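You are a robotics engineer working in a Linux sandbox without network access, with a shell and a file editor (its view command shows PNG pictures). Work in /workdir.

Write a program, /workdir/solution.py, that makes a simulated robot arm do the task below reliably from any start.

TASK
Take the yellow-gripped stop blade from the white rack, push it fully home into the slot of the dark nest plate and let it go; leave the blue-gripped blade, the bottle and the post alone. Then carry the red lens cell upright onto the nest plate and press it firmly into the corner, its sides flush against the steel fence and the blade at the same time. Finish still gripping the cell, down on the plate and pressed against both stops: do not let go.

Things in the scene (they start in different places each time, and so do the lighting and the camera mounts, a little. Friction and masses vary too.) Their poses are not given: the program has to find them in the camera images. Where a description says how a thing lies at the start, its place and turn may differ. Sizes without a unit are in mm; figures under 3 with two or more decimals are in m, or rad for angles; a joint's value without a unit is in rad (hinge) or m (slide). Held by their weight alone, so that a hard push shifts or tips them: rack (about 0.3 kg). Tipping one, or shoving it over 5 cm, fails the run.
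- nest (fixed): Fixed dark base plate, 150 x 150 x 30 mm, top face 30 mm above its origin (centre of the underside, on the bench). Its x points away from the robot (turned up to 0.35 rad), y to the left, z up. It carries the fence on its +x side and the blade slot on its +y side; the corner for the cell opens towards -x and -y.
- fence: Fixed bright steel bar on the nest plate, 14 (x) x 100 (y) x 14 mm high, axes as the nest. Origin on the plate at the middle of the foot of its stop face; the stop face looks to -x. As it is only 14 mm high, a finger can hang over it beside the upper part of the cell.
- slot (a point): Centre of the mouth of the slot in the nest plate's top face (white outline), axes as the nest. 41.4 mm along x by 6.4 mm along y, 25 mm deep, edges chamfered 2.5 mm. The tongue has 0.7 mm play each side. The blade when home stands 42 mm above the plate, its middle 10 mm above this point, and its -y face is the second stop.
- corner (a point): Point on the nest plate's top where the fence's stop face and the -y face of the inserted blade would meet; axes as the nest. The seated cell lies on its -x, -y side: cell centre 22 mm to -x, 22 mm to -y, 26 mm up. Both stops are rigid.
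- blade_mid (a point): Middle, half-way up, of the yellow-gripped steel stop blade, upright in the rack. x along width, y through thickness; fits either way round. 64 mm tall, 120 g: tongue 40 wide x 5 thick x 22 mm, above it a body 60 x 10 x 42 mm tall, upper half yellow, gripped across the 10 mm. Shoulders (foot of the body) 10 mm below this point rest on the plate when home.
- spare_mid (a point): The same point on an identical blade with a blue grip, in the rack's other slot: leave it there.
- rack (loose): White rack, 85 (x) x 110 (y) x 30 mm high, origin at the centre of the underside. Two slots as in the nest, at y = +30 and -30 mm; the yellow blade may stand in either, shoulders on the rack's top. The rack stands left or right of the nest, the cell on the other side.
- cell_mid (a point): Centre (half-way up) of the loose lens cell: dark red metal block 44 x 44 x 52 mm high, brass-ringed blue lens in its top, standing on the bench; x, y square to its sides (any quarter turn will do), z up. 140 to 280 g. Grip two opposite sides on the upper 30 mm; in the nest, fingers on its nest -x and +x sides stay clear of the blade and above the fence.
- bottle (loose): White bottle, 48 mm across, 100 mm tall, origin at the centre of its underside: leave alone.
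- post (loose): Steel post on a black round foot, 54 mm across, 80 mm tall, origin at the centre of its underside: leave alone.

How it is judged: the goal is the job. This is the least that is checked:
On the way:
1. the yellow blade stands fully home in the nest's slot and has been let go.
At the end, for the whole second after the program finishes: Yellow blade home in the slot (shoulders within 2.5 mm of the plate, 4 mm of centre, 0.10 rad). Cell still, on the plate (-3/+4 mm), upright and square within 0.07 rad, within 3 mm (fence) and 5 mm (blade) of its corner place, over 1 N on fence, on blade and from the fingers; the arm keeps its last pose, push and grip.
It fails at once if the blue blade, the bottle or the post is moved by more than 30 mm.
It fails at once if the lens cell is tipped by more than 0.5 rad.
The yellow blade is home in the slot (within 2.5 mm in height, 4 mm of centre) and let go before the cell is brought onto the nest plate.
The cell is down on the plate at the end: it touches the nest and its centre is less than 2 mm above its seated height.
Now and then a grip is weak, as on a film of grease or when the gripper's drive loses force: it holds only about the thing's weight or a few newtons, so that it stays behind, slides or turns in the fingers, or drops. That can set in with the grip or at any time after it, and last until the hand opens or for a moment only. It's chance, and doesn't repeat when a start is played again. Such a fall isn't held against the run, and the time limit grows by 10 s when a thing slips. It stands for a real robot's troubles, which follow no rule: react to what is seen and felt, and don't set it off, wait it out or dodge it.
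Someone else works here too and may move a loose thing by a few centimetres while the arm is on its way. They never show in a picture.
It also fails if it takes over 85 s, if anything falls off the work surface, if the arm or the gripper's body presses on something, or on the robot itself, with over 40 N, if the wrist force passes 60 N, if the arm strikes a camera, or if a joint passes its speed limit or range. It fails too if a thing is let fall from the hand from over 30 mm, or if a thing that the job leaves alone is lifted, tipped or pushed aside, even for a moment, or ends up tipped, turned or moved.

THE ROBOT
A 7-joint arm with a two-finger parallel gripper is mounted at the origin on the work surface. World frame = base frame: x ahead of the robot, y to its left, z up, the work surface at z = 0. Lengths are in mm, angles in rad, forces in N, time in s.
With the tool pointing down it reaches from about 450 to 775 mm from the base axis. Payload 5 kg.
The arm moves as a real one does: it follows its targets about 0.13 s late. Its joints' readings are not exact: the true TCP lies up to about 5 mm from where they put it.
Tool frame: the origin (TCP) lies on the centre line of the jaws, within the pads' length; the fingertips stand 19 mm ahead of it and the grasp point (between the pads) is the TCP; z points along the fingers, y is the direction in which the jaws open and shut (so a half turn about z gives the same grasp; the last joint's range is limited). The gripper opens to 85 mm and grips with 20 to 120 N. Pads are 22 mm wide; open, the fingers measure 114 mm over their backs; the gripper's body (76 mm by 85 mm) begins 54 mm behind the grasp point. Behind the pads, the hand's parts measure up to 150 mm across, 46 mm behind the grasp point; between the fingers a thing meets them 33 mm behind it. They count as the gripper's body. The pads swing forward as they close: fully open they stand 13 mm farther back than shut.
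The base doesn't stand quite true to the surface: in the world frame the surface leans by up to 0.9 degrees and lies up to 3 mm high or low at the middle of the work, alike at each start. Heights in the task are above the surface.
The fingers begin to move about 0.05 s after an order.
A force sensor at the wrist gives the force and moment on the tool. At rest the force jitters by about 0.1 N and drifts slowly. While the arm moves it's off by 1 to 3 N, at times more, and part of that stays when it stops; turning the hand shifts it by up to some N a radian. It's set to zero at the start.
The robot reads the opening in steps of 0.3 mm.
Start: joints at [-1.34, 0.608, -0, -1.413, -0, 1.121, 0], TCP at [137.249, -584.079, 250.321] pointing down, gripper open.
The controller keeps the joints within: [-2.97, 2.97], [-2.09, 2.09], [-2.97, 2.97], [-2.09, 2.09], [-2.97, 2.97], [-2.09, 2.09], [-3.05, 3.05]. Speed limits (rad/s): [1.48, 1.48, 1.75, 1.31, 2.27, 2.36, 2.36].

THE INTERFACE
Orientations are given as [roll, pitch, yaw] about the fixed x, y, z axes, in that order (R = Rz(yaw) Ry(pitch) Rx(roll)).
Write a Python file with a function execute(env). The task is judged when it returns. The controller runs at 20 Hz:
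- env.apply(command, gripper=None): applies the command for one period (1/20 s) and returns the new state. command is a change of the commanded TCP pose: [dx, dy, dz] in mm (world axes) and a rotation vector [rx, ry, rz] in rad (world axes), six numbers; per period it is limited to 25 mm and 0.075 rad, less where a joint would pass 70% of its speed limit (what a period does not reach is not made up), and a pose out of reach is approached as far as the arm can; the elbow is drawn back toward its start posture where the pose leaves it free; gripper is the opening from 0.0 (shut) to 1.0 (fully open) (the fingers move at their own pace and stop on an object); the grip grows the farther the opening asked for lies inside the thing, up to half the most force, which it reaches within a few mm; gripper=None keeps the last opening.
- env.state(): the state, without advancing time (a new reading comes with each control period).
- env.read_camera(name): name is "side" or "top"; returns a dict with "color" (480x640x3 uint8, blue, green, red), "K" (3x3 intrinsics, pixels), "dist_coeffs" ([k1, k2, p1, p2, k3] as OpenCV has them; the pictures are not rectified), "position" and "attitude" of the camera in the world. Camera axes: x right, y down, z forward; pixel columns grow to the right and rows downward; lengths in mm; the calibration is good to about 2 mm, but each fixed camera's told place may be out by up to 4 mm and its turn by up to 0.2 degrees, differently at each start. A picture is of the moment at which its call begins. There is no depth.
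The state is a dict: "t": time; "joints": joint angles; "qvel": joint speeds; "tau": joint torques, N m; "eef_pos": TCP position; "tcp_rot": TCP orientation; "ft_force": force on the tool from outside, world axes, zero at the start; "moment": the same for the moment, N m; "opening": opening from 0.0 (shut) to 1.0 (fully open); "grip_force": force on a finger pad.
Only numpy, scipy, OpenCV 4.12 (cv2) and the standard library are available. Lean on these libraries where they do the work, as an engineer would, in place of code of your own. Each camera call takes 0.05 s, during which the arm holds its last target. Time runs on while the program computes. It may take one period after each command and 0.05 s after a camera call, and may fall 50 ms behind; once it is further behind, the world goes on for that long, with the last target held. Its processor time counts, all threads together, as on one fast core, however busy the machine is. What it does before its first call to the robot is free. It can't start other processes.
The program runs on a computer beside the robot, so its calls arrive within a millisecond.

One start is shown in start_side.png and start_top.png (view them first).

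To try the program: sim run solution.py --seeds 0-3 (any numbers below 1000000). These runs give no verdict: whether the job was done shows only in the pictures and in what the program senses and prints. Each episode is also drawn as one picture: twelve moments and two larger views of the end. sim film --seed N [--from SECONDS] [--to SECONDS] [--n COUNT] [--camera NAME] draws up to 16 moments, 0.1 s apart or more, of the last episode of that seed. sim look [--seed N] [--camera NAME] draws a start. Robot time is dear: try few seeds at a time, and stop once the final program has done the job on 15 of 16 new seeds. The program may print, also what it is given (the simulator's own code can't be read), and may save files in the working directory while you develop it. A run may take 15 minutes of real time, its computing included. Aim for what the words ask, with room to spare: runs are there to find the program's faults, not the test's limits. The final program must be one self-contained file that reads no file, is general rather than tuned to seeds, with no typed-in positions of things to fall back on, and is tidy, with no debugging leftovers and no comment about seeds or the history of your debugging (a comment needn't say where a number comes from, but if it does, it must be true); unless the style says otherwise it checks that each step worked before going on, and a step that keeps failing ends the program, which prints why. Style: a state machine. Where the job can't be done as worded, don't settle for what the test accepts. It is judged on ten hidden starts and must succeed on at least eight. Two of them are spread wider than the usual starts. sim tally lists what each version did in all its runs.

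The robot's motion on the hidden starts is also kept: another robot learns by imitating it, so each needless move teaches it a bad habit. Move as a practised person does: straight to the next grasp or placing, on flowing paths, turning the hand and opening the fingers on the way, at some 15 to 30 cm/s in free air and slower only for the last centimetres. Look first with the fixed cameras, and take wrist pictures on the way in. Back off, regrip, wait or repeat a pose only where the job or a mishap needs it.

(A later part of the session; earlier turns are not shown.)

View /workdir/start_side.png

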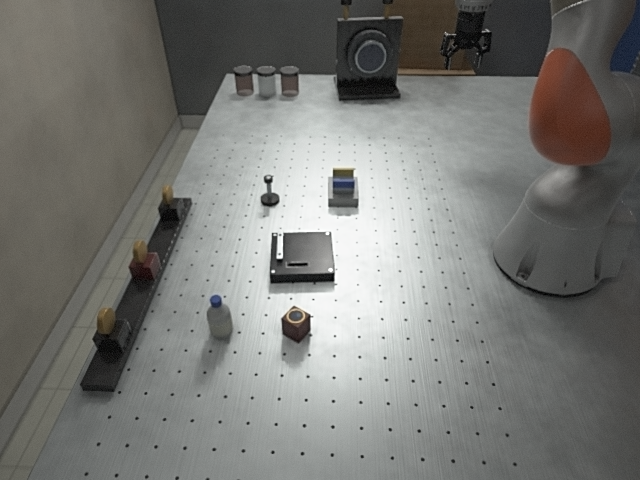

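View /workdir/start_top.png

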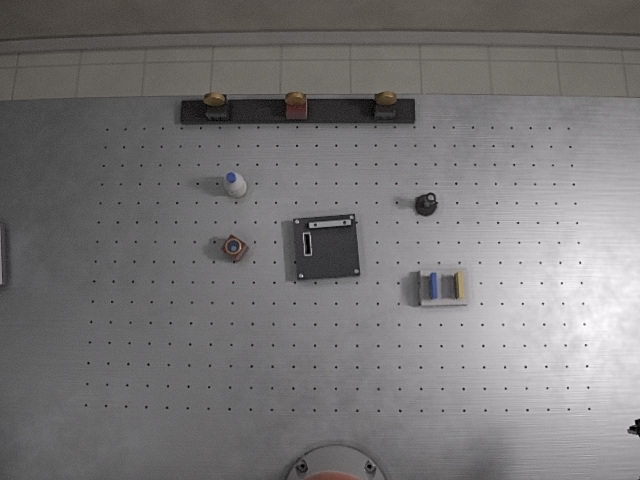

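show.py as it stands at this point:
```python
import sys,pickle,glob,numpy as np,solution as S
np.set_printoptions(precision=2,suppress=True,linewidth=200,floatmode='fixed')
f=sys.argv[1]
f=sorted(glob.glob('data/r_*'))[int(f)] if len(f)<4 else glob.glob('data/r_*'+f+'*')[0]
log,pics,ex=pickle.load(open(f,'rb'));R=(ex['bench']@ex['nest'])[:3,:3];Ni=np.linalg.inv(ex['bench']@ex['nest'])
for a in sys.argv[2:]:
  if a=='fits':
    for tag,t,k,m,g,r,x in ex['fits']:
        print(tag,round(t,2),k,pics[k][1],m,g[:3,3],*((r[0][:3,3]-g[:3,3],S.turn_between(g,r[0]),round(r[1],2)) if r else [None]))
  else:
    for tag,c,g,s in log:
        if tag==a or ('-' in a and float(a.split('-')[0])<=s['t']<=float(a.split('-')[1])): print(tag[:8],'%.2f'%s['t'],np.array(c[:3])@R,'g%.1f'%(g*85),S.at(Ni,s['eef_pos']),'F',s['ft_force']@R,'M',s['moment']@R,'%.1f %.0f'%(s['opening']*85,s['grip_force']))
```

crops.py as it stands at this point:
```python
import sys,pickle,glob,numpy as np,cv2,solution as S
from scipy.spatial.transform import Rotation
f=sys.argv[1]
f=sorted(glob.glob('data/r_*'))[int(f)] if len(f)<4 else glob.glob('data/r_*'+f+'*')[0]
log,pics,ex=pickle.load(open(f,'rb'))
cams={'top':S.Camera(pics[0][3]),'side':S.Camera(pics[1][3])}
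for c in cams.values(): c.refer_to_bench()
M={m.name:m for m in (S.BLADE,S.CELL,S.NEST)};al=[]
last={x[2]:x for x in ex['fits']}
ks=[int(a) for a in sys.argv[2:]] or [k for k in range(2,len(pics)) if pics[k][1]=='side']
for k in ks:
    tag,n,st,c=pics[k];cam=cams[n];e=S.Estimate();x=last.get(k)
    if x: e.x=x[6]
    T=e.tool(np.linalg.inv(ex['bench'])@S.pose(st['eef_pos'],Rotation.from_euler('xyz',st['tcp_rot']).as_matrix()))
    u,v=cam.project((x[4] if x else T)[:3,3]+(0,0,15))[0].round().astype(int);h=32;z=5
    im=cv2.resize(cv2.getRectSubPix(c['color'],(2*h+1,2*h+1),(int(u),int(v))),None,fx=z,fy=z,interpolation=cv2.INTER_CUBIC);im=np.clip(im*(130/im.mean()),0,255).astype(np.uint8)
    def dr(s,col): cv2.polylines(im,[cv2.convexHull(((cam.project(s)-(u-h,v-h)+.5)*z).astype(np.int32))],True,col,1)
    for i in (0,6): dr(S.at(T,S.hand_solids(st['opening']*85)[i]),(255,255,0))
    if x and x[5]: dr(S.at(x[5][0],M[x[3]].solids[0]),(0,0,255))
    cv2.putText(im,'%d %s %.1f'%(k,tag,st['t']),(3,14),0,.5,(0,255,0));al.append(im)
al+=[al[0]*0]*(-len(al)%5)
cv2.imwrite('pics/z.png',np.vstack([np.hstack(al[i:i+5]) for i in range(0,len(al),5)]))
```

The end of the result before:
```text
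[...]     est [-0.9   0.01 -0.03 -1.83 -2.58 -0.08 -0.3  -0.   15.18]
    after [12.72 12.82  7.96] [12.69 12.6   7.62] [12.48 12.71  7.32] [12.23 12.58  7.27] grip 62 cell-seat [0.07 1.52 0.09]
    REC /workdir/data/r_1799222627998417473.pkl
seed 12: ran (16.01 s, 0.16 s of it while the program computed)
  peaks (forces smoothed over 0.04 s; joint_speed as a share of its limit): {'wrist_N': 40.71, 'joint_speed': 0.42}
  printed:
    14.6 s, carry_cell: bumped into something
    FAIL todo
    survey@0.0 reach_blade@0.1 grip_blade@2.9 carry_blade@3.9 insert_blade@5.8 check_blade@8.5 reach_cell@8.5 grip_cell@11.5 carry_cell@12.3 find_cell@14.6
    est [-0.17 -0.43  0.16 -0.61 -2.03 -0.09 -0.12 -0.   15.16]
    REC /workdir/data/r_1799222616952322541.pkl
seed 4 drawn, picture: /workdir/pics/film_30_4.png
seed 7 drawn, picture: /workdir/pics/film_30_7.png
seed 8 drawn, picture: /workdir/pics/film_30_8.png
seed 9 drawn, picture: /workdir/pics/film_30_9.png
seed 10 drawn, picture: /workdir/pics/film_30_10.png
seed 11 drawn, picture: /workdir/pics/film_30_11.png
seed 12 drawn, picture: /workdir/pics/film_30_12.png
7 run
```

```bash
cd /workdir; echo S12; python3 show.py 616952 11.9-14.7 | cut -c1-160; python3 show.py 616952 fits | tail -14; echo S7;  python3 show.py 595344 6.2-11.7 | cut -c1-160; python3 show.py 595344 fits | grep -E "insert|check|find"; python3 crops.py 616952
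```

View /workdir/pics/z.png

```text
S12
grip_cel 11.91 [0.00 0.00 0.00] g49.7 [-175.45  389.03   40.87] F [0.04 0.46 0.59] M [0.00 0.03 0.00] 50.8 0
grip_cel 11.96 [0.00 0.00 0.00] g48.5 [-175.45  389.04   40.87] F [-0.08  0.42  0.59] M [-0.01  0.03 -0.01] 49.7 0
grip_cel 12.01 [0.00 0.00 0.00] g47.3 [-175.45  389.04   40.87] F [-0.04  0.38  0.65] M [ 0.00  0.02 -0.02] 48.5 0
grip_cel 12.06 [0.00 0.00 0.00] g46.1 [-175.44  389.04   40.87] F [0.12 0.40 0.81] M [-0.00  0.02 -0.02] 47.3 0
grip_cel 12.11 [0.00 0.00 0.00] g44.9 [-175.46  389.04   40.87] F [-0.07  0.36  0.62] M [ 0.01  0.03 -0.01] 46.1 0
grip_cel 12.16 [0.00 0.00 0.00] g43.7 [-175.45  389.04   40.88] F [0.07 0.29 0.55] M [ 0.01  0.02 -0.02] 44.9 0
grip_cel 12.21 [0.00 0.00 0.00] g0.0 [-175.45  389.05   40.90] F [-0.41 -0.33  3.19] M [-0.11  0.10 -0.01] 43.8 6
grip_cel 12.26 [0.00 0.00 0.00] g0.0 [-175.38  389.17   41.09] F [-0.21 -0.20  8.25] M [-0.22  0.13 -0.02] 43.2 60
carry_ce 12.31 [0.00 0.00 1.31] g0.0 [-175.38  389.17   41.11] F [-0.10  0.14  5.61] M [-0.08  0.09 -0.00] 43.2 60
carry_ce 12.36 [-0.00 -0.00  2.24] g0.0 [-175.46  389.03   41.37] F [ 0.20  0.20 -2.08] M [-0.00  0.02 -0.00] 42.9 61
carry_ce 12.41 [0.00 0.00 4.32] g0.0 [-175.50  388.95   42.42] F [-0.72  0.14 -2.93] M [ 0.00 -0.01 -0.01] 42.9 61
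carry_ce 12.46 [ 0.06 -0.07  6.13] g0.0 [-175.54  388.89   44.70] F [-0.15  0.16 -3.26] M [ 0.01  0.02 -0.00] 42.9 61
carry_ce 12.51 [ 0.45 -0.56 12.45] g0.0 [-175.53  388.83   48.63] F [-0.26  0.40 -4.31] M [ 0.02  0.01 -0.00] 42.9 61
carry_ce 12.61 [ 1.48 -1.86 16.22] g0.0 [-175.05  388.61   61.48] F [-0.74  1.12 -3.51] M [0.04 0.00 0.00] 42.9 61
carry_ce 12.66 [ 2.11 -2.65 12.59] g0.0 [-174.64  387.80   69.40] F [-1.62  0.46 -3.92] M [0.05 0.06 0.00] 42.9 61
carry_ce 12.71 [ 3.30 -4.14 12.35] g0.0 [-173.42  386.37   80.07] F [-1.32  1.62 -3.56] M [0.07 0.05 0.01] 42.9 61
carry_ce 12.76 [ 4.40 -5.51 10.53] g0.0 [-171.35  383.98   91.78] F [-1.26  1.43 -0.88] M [0.08 0.07 0.01] 42.9 61
carry_ce 12.81 [  8.19 -10.27  11.51] g0.0 [-168.20  380.33  103.44] F [-2.52  2.58 -0.89] M [ 0.14  0.10 -0.00] 42.9 61
carry_ce 12.91 [ 10.53 -13.20   7.09] g0.0 [-159.00  369.29  122.83] F [-0.88  2.50  0.61] M [ 0.09  0.06 -0.01] 42.9 61
carry_ce 12.96 [  8.24 -10.33   2.15] g0.0 [-153.93  362.73  129.04] F [-2.21  2.05 -0.82] M [0.15 0.13 0.01] 42.9 61
carry_ce 13.01 [  8.39 -10.57   0.32] g0.0 [-146.86  353.92  133.98] F [-0.37  1.28  0.39] M [ 0.05  0.05 -0.01] 42.9 61
carry_ce 13.06 [ 12.24 -16.13   0.00] g0.0 [-138.91  344.04  137.08] F [-0.60  2.00 -1.02] M [ 0.12  0.09 -0.01] 42.9 61
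carry_ce 13.16 [ 11.74 -16.50  -0.00] g0.0 [-122.46  322.77  139.41] F [ 0.14  0.37 -1.34] M [ 0.01  0.03 -0.01] 42.9 61
carry_ce 13.21 [  7.54 -11.20   0.00] g0.0 [-115.47  313.26  139.77] F [-1.06  1.09 -1.38] M [0.12 0.05 0.01] 42.9 61
carry_ce 13.26 [  7.31 -11.35  -0.00] g0.0 [-107.52  302.10  139.92] F [ 0.37  0.12 -1.32] M [-0.01 -0.01 -0.01] 42.9 61
carry_ce 13.31 [  7.08 -11.50  -0.00] g0.0 [-99.68 290.65 139.98] F [ 1.15  0.52 -2.75] M [ 0.00 -0.00 -0.01] 42.9 61
carry_ce 13.36 [ 10.17 -17.51  -0.00] g0.0 [-92.11 279.08 140.01] F [ 0.28  3.00 -2.29] M [ 0.11  0.08 -0.01] 42.9 61
carry_ce 13.46 [  9.64 -17.81   0.00] g0.0 [-77.72 255.53 140.02] F [-0.45  0.07 -2.55] M [ 0.00 -0.02 -0.01] 42.9 61
carry_ce 13.51 [  6.13 -12.03  -0.00] g0.0 [-71.80 245.18 140.05] F [-0.19  1.27 -1.84] M [ 0.08  0.05 -0.02] 42.9 61
carry_ce 13.56 [  5.89 -12.15   0.00] g0.0 [-65.21 233.12 140.05] F [ 0.65 -0.74 -0.94] M [ 0.02  0.01 -0.00] 42.9 61
carry_ce 13.61 [  8.40 -18.43  -0.00] g0.0 [-58.73 220.68 140.04] F [ 0.39  2.19 -2.24] M [ 0.12  0.06 -0.00] 42.9 61
carry_ce 13.71 [  7.86 -18.66  -0.00] g0.0 [-46.69 195.68 140.03] F [-0.63 -0.67 -1.43] M [ 0.02 -0.01  0.00] 42.9 61
carry_ce 13.76 [  4.95 -12.56   0.00] g0.0 [-41.80 184.77 140.05] F [-0.18  1.48 -1.98] M [0.09 0.02 0.00] 42.9 61
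carry_ce 13.81 [  4.72 -12.65  -0.00] g0.0 [-36.41 172.12 140.05] F [ 0.30  0.19 -1.12] M [-0.02  0.00 -0.01] 42.9 61
carry_ce 13.86 [  4.49 -12.73  -0.00] g0.0 [-31.21 159.24 140.05] F [ 0.14 -0.12  0.02] M [-0.01 -0.02 -0.00] 42.9 61
carry_ce 13.91 [  6.30 -19.24  -0.00] g0.0 [-26.27 146.30 140.04] F [-1.08  1.60 -0.45] M [ 0.12  0.06 -0.00] 42.9 61
carry_ce 14.01 [  5.80 -19.40  -0.00] g0.0 [-17.13 120.29 140.05] F [ 0.45  0.81 -1.42] M [ 0.01  0.01 -0.01] 42.9 61
carry_ce 14.06 [  3.60 -13.01  -0.01] g0.0 [-13.52 108.89 140.05] F [ 0.98  1.58 -1.27] M [0.11 0.03 0.00] 42.9 61
carry_ce 14.11 [  3.50 -13.02  -0.64] g0.0 [ -9.52  95.75 140.03] F [ 0.87  0.81 -0.41] M [0.00 0.03 0.00] 42.9 61
carry_ce 14.16 [  3.46 -12.88  -2.01] g0.0 [ -5.67  82.43 139.80] F [ 0.21  0.61 -1.04] M [-0.01 -0.04 -0.00] 42.9 61
carry_ce 14.21 [  4.71 -17.51  -6.40] g0.0 [ -1.94  69.21 138.90] F [1.39 1.90 0.01] M [ 0.05  0.02 -0.02] 42.9 61
carry_ce 14.31 [  3.33 -12.38  -9.94] g0.0 [  4.80  44.05 133.54] F [-0.82 -2.08  0.02] M [-0.12 -0.04 -0.00] 42.9 61
carry_ce 14.36 [ 1.50 -5.58 -8.57] g0.0 [  7.33  34.95 129.18] F [ 0.22 -1.62  0.03] M [-0.04 -0.02 -0.01] 42.9 61
carry_ce 14.41 [ 0.89 -3.30 -9.25] g0.0 [  9.62  26.50 122.66] F [ 0.41 -2.31 -0.50] M [-0.14 -0.03 -0.01] 42.9 61
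carry_ce 14.46 [  0.43  -1.61 -11.44] g0.0 [ 11.31  19.96 114.76] F [ 0.79 -1.42 -0.74] M [-0.14 -0.03 -0.00] 42.9 61
carry_ce 14.56 [ 0.03 -0.10 -7.63] g0.0 [13.33 12.75 99.40] F [-3.55 -7.32 40.27] M [-0.32  1.05  0.15] 43.2 75
carry_ce 14.61 [-0.43  1.33 19.12] g0.0 [13.34 11.61 93.65] F [-0.59 -2.54 -8.01] M [-0.45  0.04 -0.00] 42.9 70
reach_cell 9.66 15 top cell [379.86 364.09  26.00] [ 0.10 -0.01  0.00] [ 0.00  0.00 -0.01] 0.97
reach_cell 9.96 16 side cell [379.86 364.09  26.00] [-0.12  0.72  0.00] [ 0.00  0.00 -0.00] 0.95
reach_cell 10.26 17 side cell [379.86 364.09  26.00] [-0.05  0.64  0.00] [ 0.00  0.00 -0.01] 0.95
reach_cell 10.51 18 side cell [379.86 364.09  26.00] [-0.32  0.63  0.00] [0.00 0.00 0.00] 0.95
reach_cell 10.81 19 side cell [379.86 364.09  26.00] [-0.20  0.66  0.00] [0.00 0.00 0.00] 0.95
carry_cell 12.51 20 side cell [379.64 363.78  33.55] [-0.15  0.43 -0.27] [0.00 0.00 0.00] 0.96
carry_cell 12.81 21 side cell [384.85 353.84  88.35] [ 0.08  0.66 -0.50] [0.00 0.00 0.00] 0.95
carry_cell 13.06 22 side cell [405.09 311.84 122.00] [-0.13  0.62 -0.50] [0.00 0.00 0.00] 0.94
carry_cell 13.36 23 side cell [435.82 237.94 124.93] [-0.52  0.45 -0.38] [0.00 0.00 0.00] 0.92
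carry_cell 13.61 24 side cell [454.98 173.50 124.96] [-0.89  0.33 -0.29] [0.00 0.00 0.00] 0.92
carry_cell 13.91 25 side cell [469.59  93.74 124.96] [-0.81  0.56 -0.60] [0.00 0.00 0.00] 0.95
carry_cell 14.21 26 side cell [475.68  13.21 123.81] [-0.98  0.34 -0.40] [0.00 0.00 0.00] 0.95
carry_cell 14.46 27 side cell [477.34 -37.68  99.67] [-1.57  0.61 -0.75] [0.00 0.00 0.00] 0.95
find_cell 14.61 28 side cell [379.86 364.09  26.00] [-0.02  0.46  0.00] [0.00 0.00 0.01] 0.0
S7
carry_bl 6.20 [0.00 0.00 0.00] g0.0 [ 9.94 44.66 96.40] F [-0.69  0.75 -1.89] M [0.03 0.03 0.00] 8.9 59
insert_b 6.25 [0.00 0.00 0.00] g0.0 [ 9.93 44.82 95.15] F [-0.69  0.33 -1.42] M [0.00 0.02 0.00] 8.9 59
insert_b 6.35 [-0.30  0.27 -0.59] g0.0 [ 9.98 44.93 94.28] F [-0.37 -0.11 -0.64] M [0.01 0.01 0.01] 8.9 59
insert_b 6.40 [-0.66  0.59 -1.30] g0.0 [ 9.93 45.03 93.98] F [-0.40 -0.01 -0.43] M [-0.00  0.02  0.01] 8.9 59
insert_b 6.45 [-0.66  0.59 -1.30] g0.0 [ 9.67 45.29 93.36] F [-0.09 -0.03 -0.30] M [0.00 0.00 0.00] 8.9 59
insert_b 6.50 [-0.30  0.27 -0.59] g0.0 [ 9.20 45.71 92.42] F [-0.45  0.14 -0.47] M [0.02 0.01 0.01] 8.9 59
insert_b 6.55 [ 0.00  0.00 -0.71] g0.0 [ 8.71 46.13 91.46] F [-0.48  0.38 -0.89] M [0.02 0.02 0.00] 8.9 59
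insert_b 6.60 [-0.00  0.00 -0.59] g0.0 [ 8.39 46.43 90.65] F [-0.32 -0.05 -0.47] M [0.02 0.02 0.00] 8.9 59
insert_b 6.65 [ 0.00  0.00 -0.48] g0.0 [ 8.23 46.56 89.93] F [ 0.25  0.47 -0.37] M [0.03 0.01 0.00] 8.9 59
insert_b 6.70 [-0.00  0.00 -0.45] g0.0 [ 8.16 46.62 89.30] F [-0.23  0.31 -0.90] M [0.02 0.00 0.00] 8.9 59
insert_b 6.75 [-0.00  0.00 -0.45] g0.0 [ 8.12 46.64 88.76] F [-0.41 -0.06 -1.11] M [ 0.01  0.01 -0.00] 8.9 59
insert_b 6.80 [-0.00  0.00 -0.45] g0.0 [ 8.11 46.65 88.26] F [-0.43 -0.06 -1.01] M [0.02 0.00 0.00] 8.9 59
insert_b 6.85 [-0.00  0.00 -0.45] g0.0 [ 8.12 46.66 87.80] F [-0.20 -0.03 -0.52] M [0.01 0.01 0.01] 8.9 59
insert_b 6.90 [-0.00  0.00 -0.45] g0.0 [ 8.19 46.68 87.51] F [-2.83 -0.25 12.92] M [-0.12  0.60  0.00] 8.9 61
insert_b 6.95 [-0.09 -0.01  0.92] g0.0 [ 8.27 46.70 87.34] F [-4.66 -0.68 19.69] M [-0.22  1.03 -0.01] 8.9 63
insert_b 7.00 [-0.18 -0.03  0.15] g0.0 [ 8.26 46.71 87.38] F [-3.80 -0.67 15.11] M [-0.16  0.84 -0.01] 8.9 62
insert_b 7.05 [-0.36 -0.13  0.10] g0.0 [ 8.17 46.70 87.49] F [-2.49 -0.30 10.92] M [-0.09  0.51 -0.00] 8.9 61
insert_b 7.10 [-0.10 -0.33  0.05] g0.0 [ 8.04 46.66 87.59] F [-0.54  0.40  7.28] M [ 0.07  0.04 -0.00] 8.9 61
insert_b 7.15 [ 0.30 -0.32  0.01] g0.0 [ 7.93 46.51 87.65] F [0.38 0.72 5.02] M [ 0.21 -0.24  0.00] 8.9 60
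insert_b 7.20 [ 0.57 -0.04 -0.02] g0.0 [ 7.87 46.31 87.68] F [-0.24  1.14  4.86] M [ 0.27 -0.07  0.01] 8.9 60
insert_b 7.25 [ 0.58  0.42 -0.02] g0.0 [ 7.99 46.16 87.69] F [-1.67  0.76  6.03] M [0.21 0.29 0.00] 8.9 60
insert_b 7.30 [ 0.22  0.83 -0.01] g0.0 [ 8.29 46.16 87.69] F [-1.82 -0.07  6.99] M [-0.05  0.38  0.01] 8.9 61
insert_b 7.35 [-0.46  0.82  0.00] g0.0 [ 8.66 46.41 87.68] F [-1.15 -0.52  6.17] M [-0.20  0.29  0.00] 8.9 60
insert_b 7.40 [-0.88  0.35 -0.01] g0.0 [ 8.81 46.89 87.67] F [-0.26 -0.70  4.05] M [-0.25  0.00  0.01] 8.9 60
insert_b 7.45 [-0.92 -0.20 -0.03] g0.0 [ 8.52 47.47 87.57] F [-0.14  0.41 -1.13] M [0.04 0.00 0.00] 8.9 59
insert_b 7.50 [ 0.00  0.00 -0.10] g0.0 [ 7.81 47.81 87.44] F [-0.83  0.26 -1.03] M [0.03 0.02 0.01] 8.9 59
insert_b 7.55 [ 0.00  0.00 -0.10] g0.0 [ 7.32 47.95 87.39] F [ 0.21 -0.40 -0.89] M [-0.03 -0.22  0.01] 8.9 59
insert_b 7.60 [ 0.00  0.00 -0.10] g0.0 [ 7.15 47.98 87.36] F [ 0.99 -0.01 -0.60] M [-0.04 -0.36  0.02] 8.9 59
insert_b 7.65 [ 0.03 -0.00 -0.10] g0.0 [ 7.08 48.00 87.30] F [ 1.56  0.03 -0.72] M [-0.01 -0.46  0.02] 8.9 59
insert_b 7.70 [ 0.05 -0.00 -0.10] g0.0 [ 7.07 48.01 87.23] F [ 1.57  0.17 -0.29] M [ 0.00 -0.50  0.01] 8.9 59
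insert_b 7.75 [ 0.05  0.00 -0.10] g0.0 [ 7.08 48.02 87.13] F [ 1.78  0.23 -0.48] M [ 0.01 -0.52  0.01] 8.9 59
insert_b 7.80 [ 0.07  0.01 -0.10] g0.0 [ 7.11 48.04 87.04] F [ 1.85  0.22 -0.12] M [ 0.01 -0.52 -0.00] 8.9 59
insert_b 7.85 [ 0.07  0.01 -0.10] g0.0 [ 7.16 48.03 86.94] F [ 1.80  0.33 -0.50] M [ 0.01 -0.51  0.01] 8.9 59
insert_b 7.90 [ 0.07  0.01 -0.45] g0.0 [ 7.21 48.04 86.83] F [ 1.45  0.19 -0.60] M [ 0.02 -0.47 -0.00] 8.9 59
insert_b 7.95 [ 0.05  0.00 -0.45] g0.0 [ 7.26 48.04 86.62] F [ 1.19  0.16 -0.29] M [ 0.02 -0.45  0.01] 8.9 59
insert_b 8.00 [ 0.04  0.00 -0.45] g0.0 [ 7.31 48.05 86.30] F [ 1.25 -0.05 -0.35] M [ 0.01 -0.43 -0.00] 8.9 59
insert_b 8.05 [ 0.04 -0.00 -0.45] g0.0 [ 7.35 48.06 85.91] F [ 1.40  0.03 -0.49] M [ 0.01 -0.43  0.01] 8.9 59
insert_b 8.10 [ 0.05  0.00 -0.45] g0.0 [ 7.38 48.06 85.48] F [ 1.22  0.25 -0.89] M [ 0.01 -0.39  0.01] 8.9 59
insert_b 8.15 [ 0.04  0.01 -0.45] g0.0 [ 7.41 48.07 85.03] F [ 0.80  0.06 -1.13] M [ 0.00 -0.36  0.00] 8.9 59
insert_b 8.20 [ 0.02  0.00 -0.45] g0.0 [ 7.44 48.05 84.59] F [ 0.84 -0.13 -1.27] M [ 0.01 -0.32  0.00] 8.9 59
insert_b 8.25 [ 0.02 -0.00 -0.45] g0.0 [ 7.46 48.06 84.14] F [ 0.83 -0.38 -1.26] M [ 0.00 -0.30  0.00] 8.9 59
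insert_b 8.30 [ 0.02 -0.01 -0.45] g0.0 [ 7.47 48.06 83.69] F [ 0.91 -0.51  0.62] M [-0.02 -0.30 -0.01] 8.9 60
insert_b 8.35 [ 0.02 -0.01 -0.54] g0.0 [ 7.56 48.07 83.33] F [ 0.90 -0.52  5.20] M [-0.04 -0.07 -0.00] 8.9 60
insert_b 8.40 [ 0.02 -0.01  0.98] g0.0 [ 7.64 48.07 83.01] F [-0.09 -0.41  8.75] M [-0.06  0.13  0.00] 8.9 61
insert_b 8.45 [0.00 0.00 0.00] g0.0 [ 7.62 48.06 82.96] F [-0.33 -0.25  6.42] M [-0.03  0.16  0.01] 8.9 61
insert_b 8.50 [ 0.00  0.00 -0.00] g0.0 [ 7.59 48.06 83.05] F [-0.49 -0.37  5.14] M [-0.04  0.17  0.01] 8.9 60
insert_b 8.55 [-0.23 -0.10 -0.02] g0.0 [ 7.58 48.06 83.13] F [-0.20 -0.30  5.23] M [-0.02  0.15  0.01] 8.9 60
insert_b 8.60 [-0.03 -0.32 -0.02] g0.0 [ 7.56 48.03 83.17] F [ 0.15 -0.15  5.05] M [0.06 0.01 0.00] 8.9 60
insert_b 8.65 [ 0.30 -0.32 -0.02] g0.0 [ 7.55 47.88 83.20] F [0.54 0.59 4.81] M [ 0.21 -0.13 -0.00] 8.9 60
insert_b 8.70 [ 0.58 -0.04 -0.02] g0.0 [ 7.57 47.75 83.20] F [-0.03  1.45  4.82] M [ 0.44  0.03 -0.02] 8.9 60
insert_b 8.75 [ 0.59  0.43 -0.02] g0.0 [ 7.73 47.65 83.18] F [-1.84  2.13  5.15] M [0.63 0.47 0.01] 8.9 60
insert_b 8.80 [ 0.20  0.88 -0.02] g0.0 [ 8.02 47.73 83.12] F [-0.03  1.31 -0.96] M [ 0.39 -0.07  0.02] 8.9 59
insert_b 8.85 [ 0.01  0.03 -0.10] g0.0 [ 8.41 47.95 82.98] F [-0.23  0.05 -1.44] M [-0.00  0.02  0.01] 8.9 59
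insert_b 8.90 [ 0.00  0.00 -0.10] g0.0 [ 8.61 48.21 82.88] F [-0.30  0.02 -1.47] M [0.02 0.01 0.01] 8.9 59
insert_b 8.95 [ 0.00  0.00 -0.10] g0.0 [ 8.73 48.41 82.79] F [-0.32  0.06 -1.28] M [0.02 0.02 0.01] 8.9 59
insert_b 9.00 [ 0.00  0.00 -0.10] g0.0 [ 8.79 48.49 82.70] F [-0.42  0.40 -1.30] M [0.01 0.01 0.02] 8.9 59
insert_b 9.05 [ 0.00  0.00 -0.10] g0.0 [ 8.83 48.55 82.61] F [-0.30  0.45 -1.35] M [0.01 0.01 0.00] 8.9 59
insert_b 9.10 [ 0.00  0.00 -0.10] g0.0 [ 8.84 48.55 82.50] F [-0.31  0.28 -1.68] M [-0.00  0.02  0.01] 8.9 59
insert_b 9.15 [-0.00  0.00 -0.65] g0.0 [ 8.83 48.56 82.39] F [-0.37  0.26 -1.27] M [0.01 0.03 0.01] 8.9 59
insert_b 9.20 [-0.00  0.00 -0.89] g0.0 [ 8.86 48.57 82.15] F [-0.45  0.41 -1.09] M [0.02 0.03 0.00] 8.9 59
insert_b 9.25 [ 0.00  0.00 -1.24] g0.0 [ 8.87 48.58 81.63] F [-0.60  0.25 -1.28] M [0.00 0.03 0.01] 8.9 59
insert_b 9.30 [-0.00  0.00 -1.60] g0.0 [ 8.87 48.58 80.81] F [-0.73 -0.04 -0.79] M [0.00 0.03 0.00] 8.9 59
insert_b 9.35 [-0.00  0.00 -1.60] g0.0 [ 8.88 48.58 79.69] F [-0.55  0.04 -1.10] M [0.01 0.03 0.01] 8.9 59
insert_b 9.40 [-0.00  0.00 -1.60] g0.0 [ 8.87 48.58 78.32] F [-0.73  0.19 -1.10] M [0.02 0.02 0.01] 8.9 59
insert_b 9.45 [-0.00  0.00 -1.60] g0.0 [ 8.86 48.58 76.82] F [-1.16 -0.01 -0.79] M [0.01 0.02 0.00] 8.9 59
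insert_b 9.50 [-0.00 -0.00 -1.60] g0.0 [ 8.86 48.58 75.27] F [-0.86 -0.04 -0.57] M [0.02 0.01 0.00] 8.9 59
insert_b 9.55 [-0.00  0.00 -1.60] g0.0 [ 8.84 48.59 73.69] F [-0.50  0.79 -0.89] M [0.02 0.02 0.01] 8.9 59
insert_b 9.60 [ 0.00  0.00 -1.33] g0.0 [ 8.85 48.58 72.10] F [-0.80  1.01 -0.52] M [0.02 0.02 0.01] 8.9 59
insert_b 9.65 [-0.01  0.01 -0.93] g0.0 [ 8.83 48.58 70.59] F [-0.70  0.04 -0.84] M [0.02 0.02 0.00] 8.9 59
insert_b 9.70 [-0.00  0.00 -0.65] g0.0 [ 8.82 48.58 69.29] F [-0.42 -0.13 -1.01] M [0.02 0.02 0.01] 8.9 59
insert_b 9.75 [-0.00  0.00 -0.46] g0.0 [ 8.80 48.58 68.23] F [-0.65  0.01 -1.31] M [ 0.01  0.02 -0.00] 8.9 59
insert_b 9.80 [-0.00  0.00 -0.32] g0.0 [ 8.80 48.58 67.45] F [-0.58 -0.13 -1.35] M [0.01 0.02 0.01] 8.9 59
insert_b 9.85 [ 0.00  0.00 -0.25] g0.0 [ 8.81 48.58 66.87] F [-0.23 -0.03 -1.08] M [ 0.00  0.02 -0.00] 8.9 59
insert_b 9.90 [ 0.00  0.00 -0.25] g0.0 [ 8.81 48.58 66.45] F [-0.21 -0.07 -1.12] M [ 0.00  0.02 -0.00] 8.9 59
insert_b 9.95 [ 0.00  0.00 -0.25] g0.0 [ 8.82 48.58 66.11] F [-0.28  0.03 -0.70] M [ 0.02  0.01 -0.01] 8.9 59
insert_b 10.00 [ 0.00  0.00 -0.25] g0.0 [ 8.82 48.59 65.83] F [-0.42  0.36 -0.94] M [0.02 0.01 0.00] 8.9 59
insert_b 10.05 [ 0.00  0.00 -0.25] g0.0 [ 8.88 48.59 65.71] F [-2.33 -0.07 10.58] M [-0.05  0.51  0.00] 8.9 61
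insert_b 10.10 [-0.06 -0.00  0.42] g0.0 [ 8.96 48.63 65.67] F [-3.76 -0.29 15.85] M [-0.11  0.74  0.02] 8.9 62
insert_b 10.15 [-0.13 -0.01  0.11] g0.0 [ 9.00 48.63 65.69] F [-2.93 -0.33 12.18] M [-0.08  0.57  0.02] 8.9 62
insert_b 10.20 [-0.09 -0.01  0.07] g0.0 [ 8.97 48.63 65.72] F [-0.97 -0.07  7.80] M [-0.02  0.16  0.00] 8.9 61
insert_b 10.25 [-0.00 -0.00  0.01] g0.0 [ 8.95 48.63 65.75] F [0.69 0.47 4.60] M [ 0.04 -0.18  0.00] 8.9 60
insert_b 10.30 [0.00 0.00 0.00] g24.0 [ 8.88 48.61 65.76] F [0.59 0.39 3.99] M [ 0.04 -0.13 -0.00] 8.9 60
insert_b 10.35 [0.00 0.00 0.00] g24.0 [ 8.69 48.58 65.66] F [-0.61  0.27 -0.23] M [ 0.01  0.04 -0.00] 14.8 0
insert_b 10.40 [0.00 0.00 0.00] g24.0 [ 8.61 48.58 65.62] F [-0.51 -0.14  0.25] M [0.02 0.01 0.01] 22.2 0
reach_bl 10.55 [0.00 0.00 0.00] g32.0 [ 8.59 48.58 65.61] F [-0.44  0.08  0.11] M [0.01 0.03 0.01] 23.9 0
reach_bl 10.60 [ 0.88 -0.13  0.11] g32.0 [ 8.59 48.55 65.61] F [-0.70  0.16  0.04] M [0.01 0.02 0.01] 29.9 0
reach_bl 10.65 [ 1.64 -0.24  0.21] g32.0 [ 8.88 48.46 65.64] F [-1.00  0.29  0.23] M [0.01 0.03 0.00] 31.9 0
reach_bl 10.70 [ 0.88 -0.13  0.11] g32.0 [ 9.63 48.41 65.74] F [-0.93  0.23  0.09] M [ 0.01  0.01 -0.00] 31.9 0
reach_bl 10.75 [0.00 0.00 0.00] g32.0 [10.61 48.28 65.88] F [-0.65 -0.17 -0.01] M [0.00 0.01 0.01] 31.9 0
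reach_bl 10.80 [0.00 0.00 0.00] g32.0 [11.31 48.16 65.96] F [-0.65 -0.09  0.13] M [0.00 0.01 0.01] 31.9 0
reach_bl 10.85 [0.00 0.00 0.00] g32.0 [11.67 48.10 65.99] F [-0.57  0.34  0.31] M [0.00 0.01 0.02] 31.9 0
grip_bla 10.90 [0.00 0.00 0.00] g27.2 [11.84 48.08 66.02] F [-0.42  0.32  0.32] M [0.01 0.00 0.01] 31.9 0
grip_bla 10.95 [0.00 0.00 0.00] g22.4 [11.92 48.06 66.02] F [-0.42  0.30  0.11] M [0.00 0.01 0.00] 27.5 0
grip_bla 11.00 [0.00 0.00 0.00] g17.7 [11.95 48.07 66.03] F [-0.37  0.59 -0.01] M [0.02 0.02 0.01] 22.8 0
grip_bla 11.05 [0.00 0.00 0.00] g16.5 [11.97 48.06 66.04] F [-0.39  0.43  0.05] M [0.02 0.01 0.00] 18.0 0
grip_bla 11.10 [0.00 0.00 0.00] g15.3 [11.98 48.07 66.04] F [-0.51  0.45  0.21] M [0.02 0.03 0.01] 16.6 0
grip_bla 11.15 [0.00 0.00 0.00] g14.1 [11.98 48.07 66.03] F [-0.47  0.40  0.35] M [0.01 0.02 0.02] 15.4 0
grip_bla 11.20 [0.00 0.00 0.00] g12.9 [11.98 48.08 66.04] F [-0.57  0.30  0.22] M [0.02 0.02 0.01] 14.2 0
grip_bla 11.25 [0.00 0.00 0.00] g11.7 [11.98 48.07 66.04] F [-0.60  0.45  0.11] M [0.01 0.01 0.00] 13.0 0
grip_bla 11.30 [0.00 0.00 0.00] g10.5 [11.98 48.08 66.04] F [-0.57  0.33  0.14] M [0.01 0.02 0.02] 11.8 0
grip_bla 11.35 [0.00 0.00 0.00] g9.3 [11.98 48.09 66.04] F [-0.53  0.37  0.20] M [0.06 0.02 0.01] 10.6 0
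grip_bla 11.40 [0.00 0.00 0.00] g0.0 [12.00 48.10 66.08] F [-0.62  0.48  1.22] M [0.06 0.08 0.02] 9.8 18
grip_bla 11.45 [0.00 0.00 0.00] g0.0 [12.07 48.11 66.17] F [-0.45  0.22  2.46] M [0.04 0.10 0.01] 8.9 60
insert_b 11.55 [0.00 0.00 0.00] g24.0 [12.07 48.11 66.17] F [-0.68  0.21  3.77] M [0.09 0.10 0.01] 8.9 60
insert_b 11.60 [0.00 0.00 0.00] g24.0 [12.02 48.08 66.09] F [-0.17 -0.18  0.27] M [ 0.01 -0.00 -0.00] 14.8 0
insert_b 11.65 [0.00 0.00 0.00] g24.0 [11.98 48.07 66.04] F [-0.17  0.02  0.23] M [ 0.01  0.01 -0.00] 22.2 0
insert_blade 6.25 13 side blade [620.92   2.12  69.04] [ 0.88 -1.07  1.40] [ 0.01  0.06 -0.00] 0.99
check_blade 10.4 14 side blade [621.10   2.25  40.00] [ 2.08 -0.41 -2.20] [0.00 0.00 0.00] 0.97
find_blade 10.4 15 side blade [621.10   2.25  40.00] [1.48 2.26 0.00] [0.00 0.00 0.08] 0.98
insert_blade 11.45 16 side blade [621.11   2.27  40.01] [ 0.52  0.66 -0.66] [0.01 0.05 0.00] 0.99
check_blade 11.65 17 side blade [621.10   2.25  40.00] [ 1.34 -0.26 -1.91] [0.00 0.00 0.00] 0.97
```

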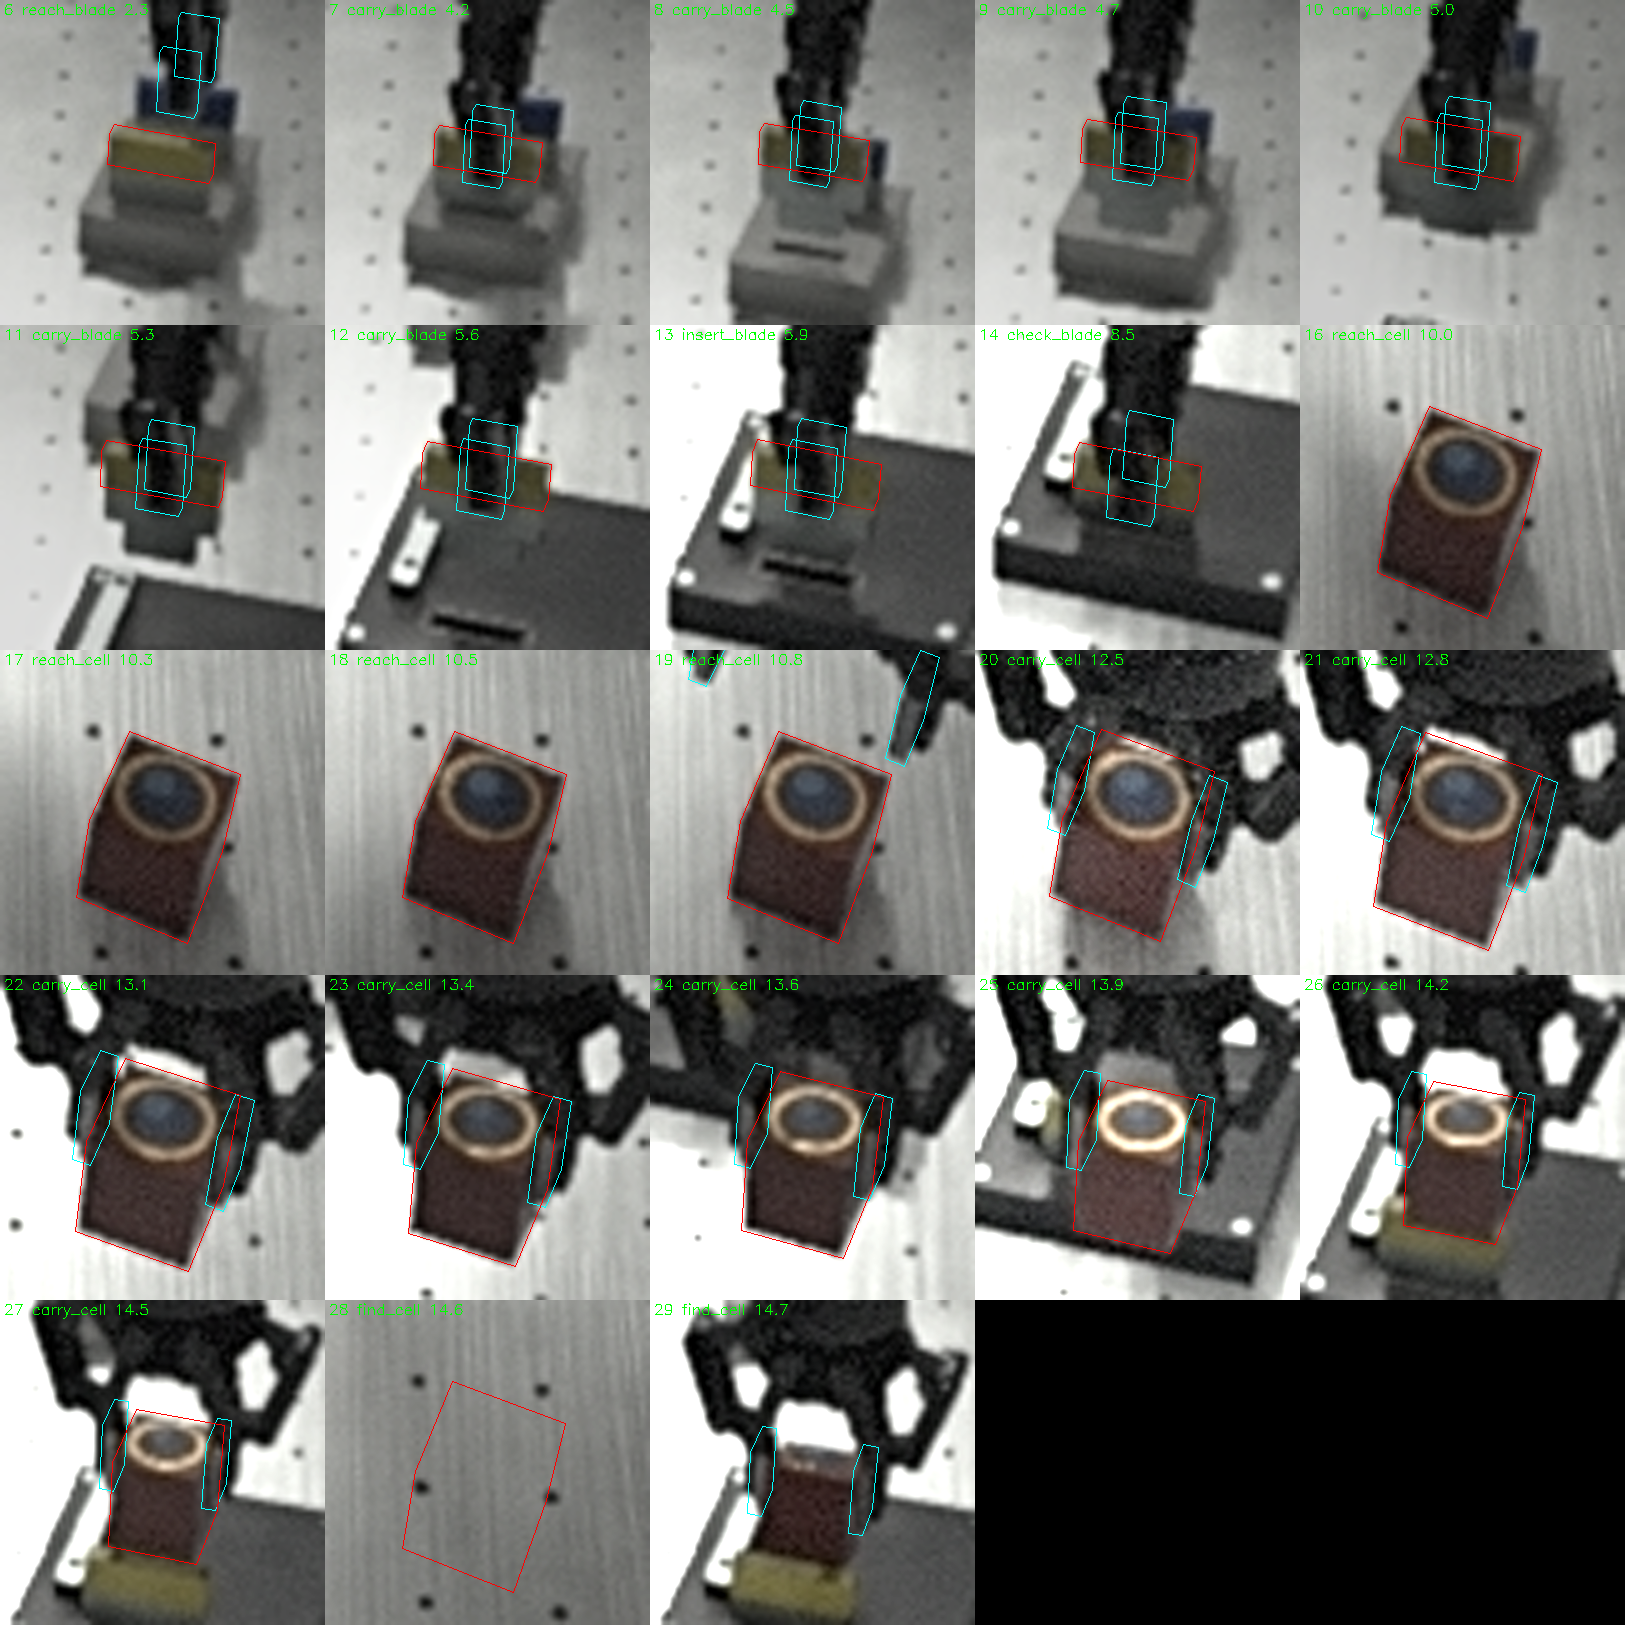

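```bash
cd /workdir; cat > cal.py <<'E'
import pickle,glob,numpy as np,solution as S
np.set_printoptions(precision=2,suppress=True,linewidth=200)
A=[];b=[]
for f in sorted(glob.glob('data/r_*'))[2:]:
    log,pics,ex=pickle.load(open(f,'rb'));Bi=np.linalg.inv(ex['bench']);N=ex['nest'];Ni=np.linalg.inv(N)
    if not any(t=='after' for t,*_ in log): continue
    def row(p,d,val,name):
        q=np.arctan2(p[1],p[0]);r=np.hypot(*p[:2]);er=np.array([np.cos(q),np.sin(q),0]);et=np.array([-np.sin(q),np.cos(q),0]);k=(r-570)/100
        A.append([d@er,d@er*k,d@et,d@et*k]);b.append(val);return '%s r%.0f %.2f'%(name,r,val)
    p=S.at(Bi,[s for t,c,g,s in log if t=='insert_blade'][-1]['eef_pos']);o=[row(p,N[:3,1],45-S.at(Ni,p)[1],'slot')]
    p=S.at(Bi,[s for t,c,g,s in log if t=='after'][-1]['eef_pos']);o+=[row(p,N[:3,0],23.25-S.at(Ni,p)[0],'fence')]
    s=[s for t,c,g,s in log if t=='grip_cell'][-1];p=S.at(Bi,s['eef_pos']);C=ex['places']['cell'];o+=[row(p,C[:3,1],(C[:3,3]-p)@C[:3,1],'cell')]
    print(*o,'bench h %.2f'%S.at(ex['bench'],(550,0,0))[2],np.degrees(S.turn_between(S.pose(),ex['bench'])))
A=np.array(A);b=np.array(b)
for cols in ([0,2],[0,1,2,3]):
    x=np.linalg.lstsq(A[:,cols],b,rcond=None)[0];print(x,(A[:,cols]@x-b).reshape(-1,3).std(0))
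E
python3 cal.py
```

```text
slot r644 -2.69 fence r650 -1.70 cell r621 -2.46 bench h -1.94 [ 0.   -0.47  0.  ]
slot r572 -2.64 fence r582 -2.20 cell r613 -4.07 bench h -2.88 [ 0.04 -0.31  0.  ]
slot r489 -2.27 fence r504 -2.85 cell r537 -1.55 bench h 0.45 [-0.2  -0.28  0.  ]
slot r559 -3.57 fence r569 -2.26 cell r515 1.70 bench h -0.57 [-0.15 -0.37  0.  ]
slot r617 -4.33 fence r628 -1.99 cell r606 -0.42 bench h -4.94 [ 0.01 -0.2   0.  ]
slot r624 -3.07 fence r633 -2.79 cell r528 -1.99 bench h -1.54 [-0.06 -0.34  0.  ]
slot r501 -2.36 fence r520 -2.87 cell r515 -2.38 bench h -0.40 [-0.07 -0.22  0.  ]
slot r645 -1.89 fence r667 -3.08 cell r496 2.39 bench h -4.88 [ 0.07 -0.23  0.  ]
slot r543 -2.91 fence r558 -2.37 cell r507 -1.61 bench h -3.18 [ 0.12 -0.21  0.  ]
slot r649 -3.43 fence r653 -1.64 cell r687 2.28 bench h -0.91 [-0.02 -0.19  0.  ]
[-2.5  -2.49] [0.51 0.25 0.67]
[-2.4  -0.52 -2.52 -0.32] [0.53 0.37 0.44]
```

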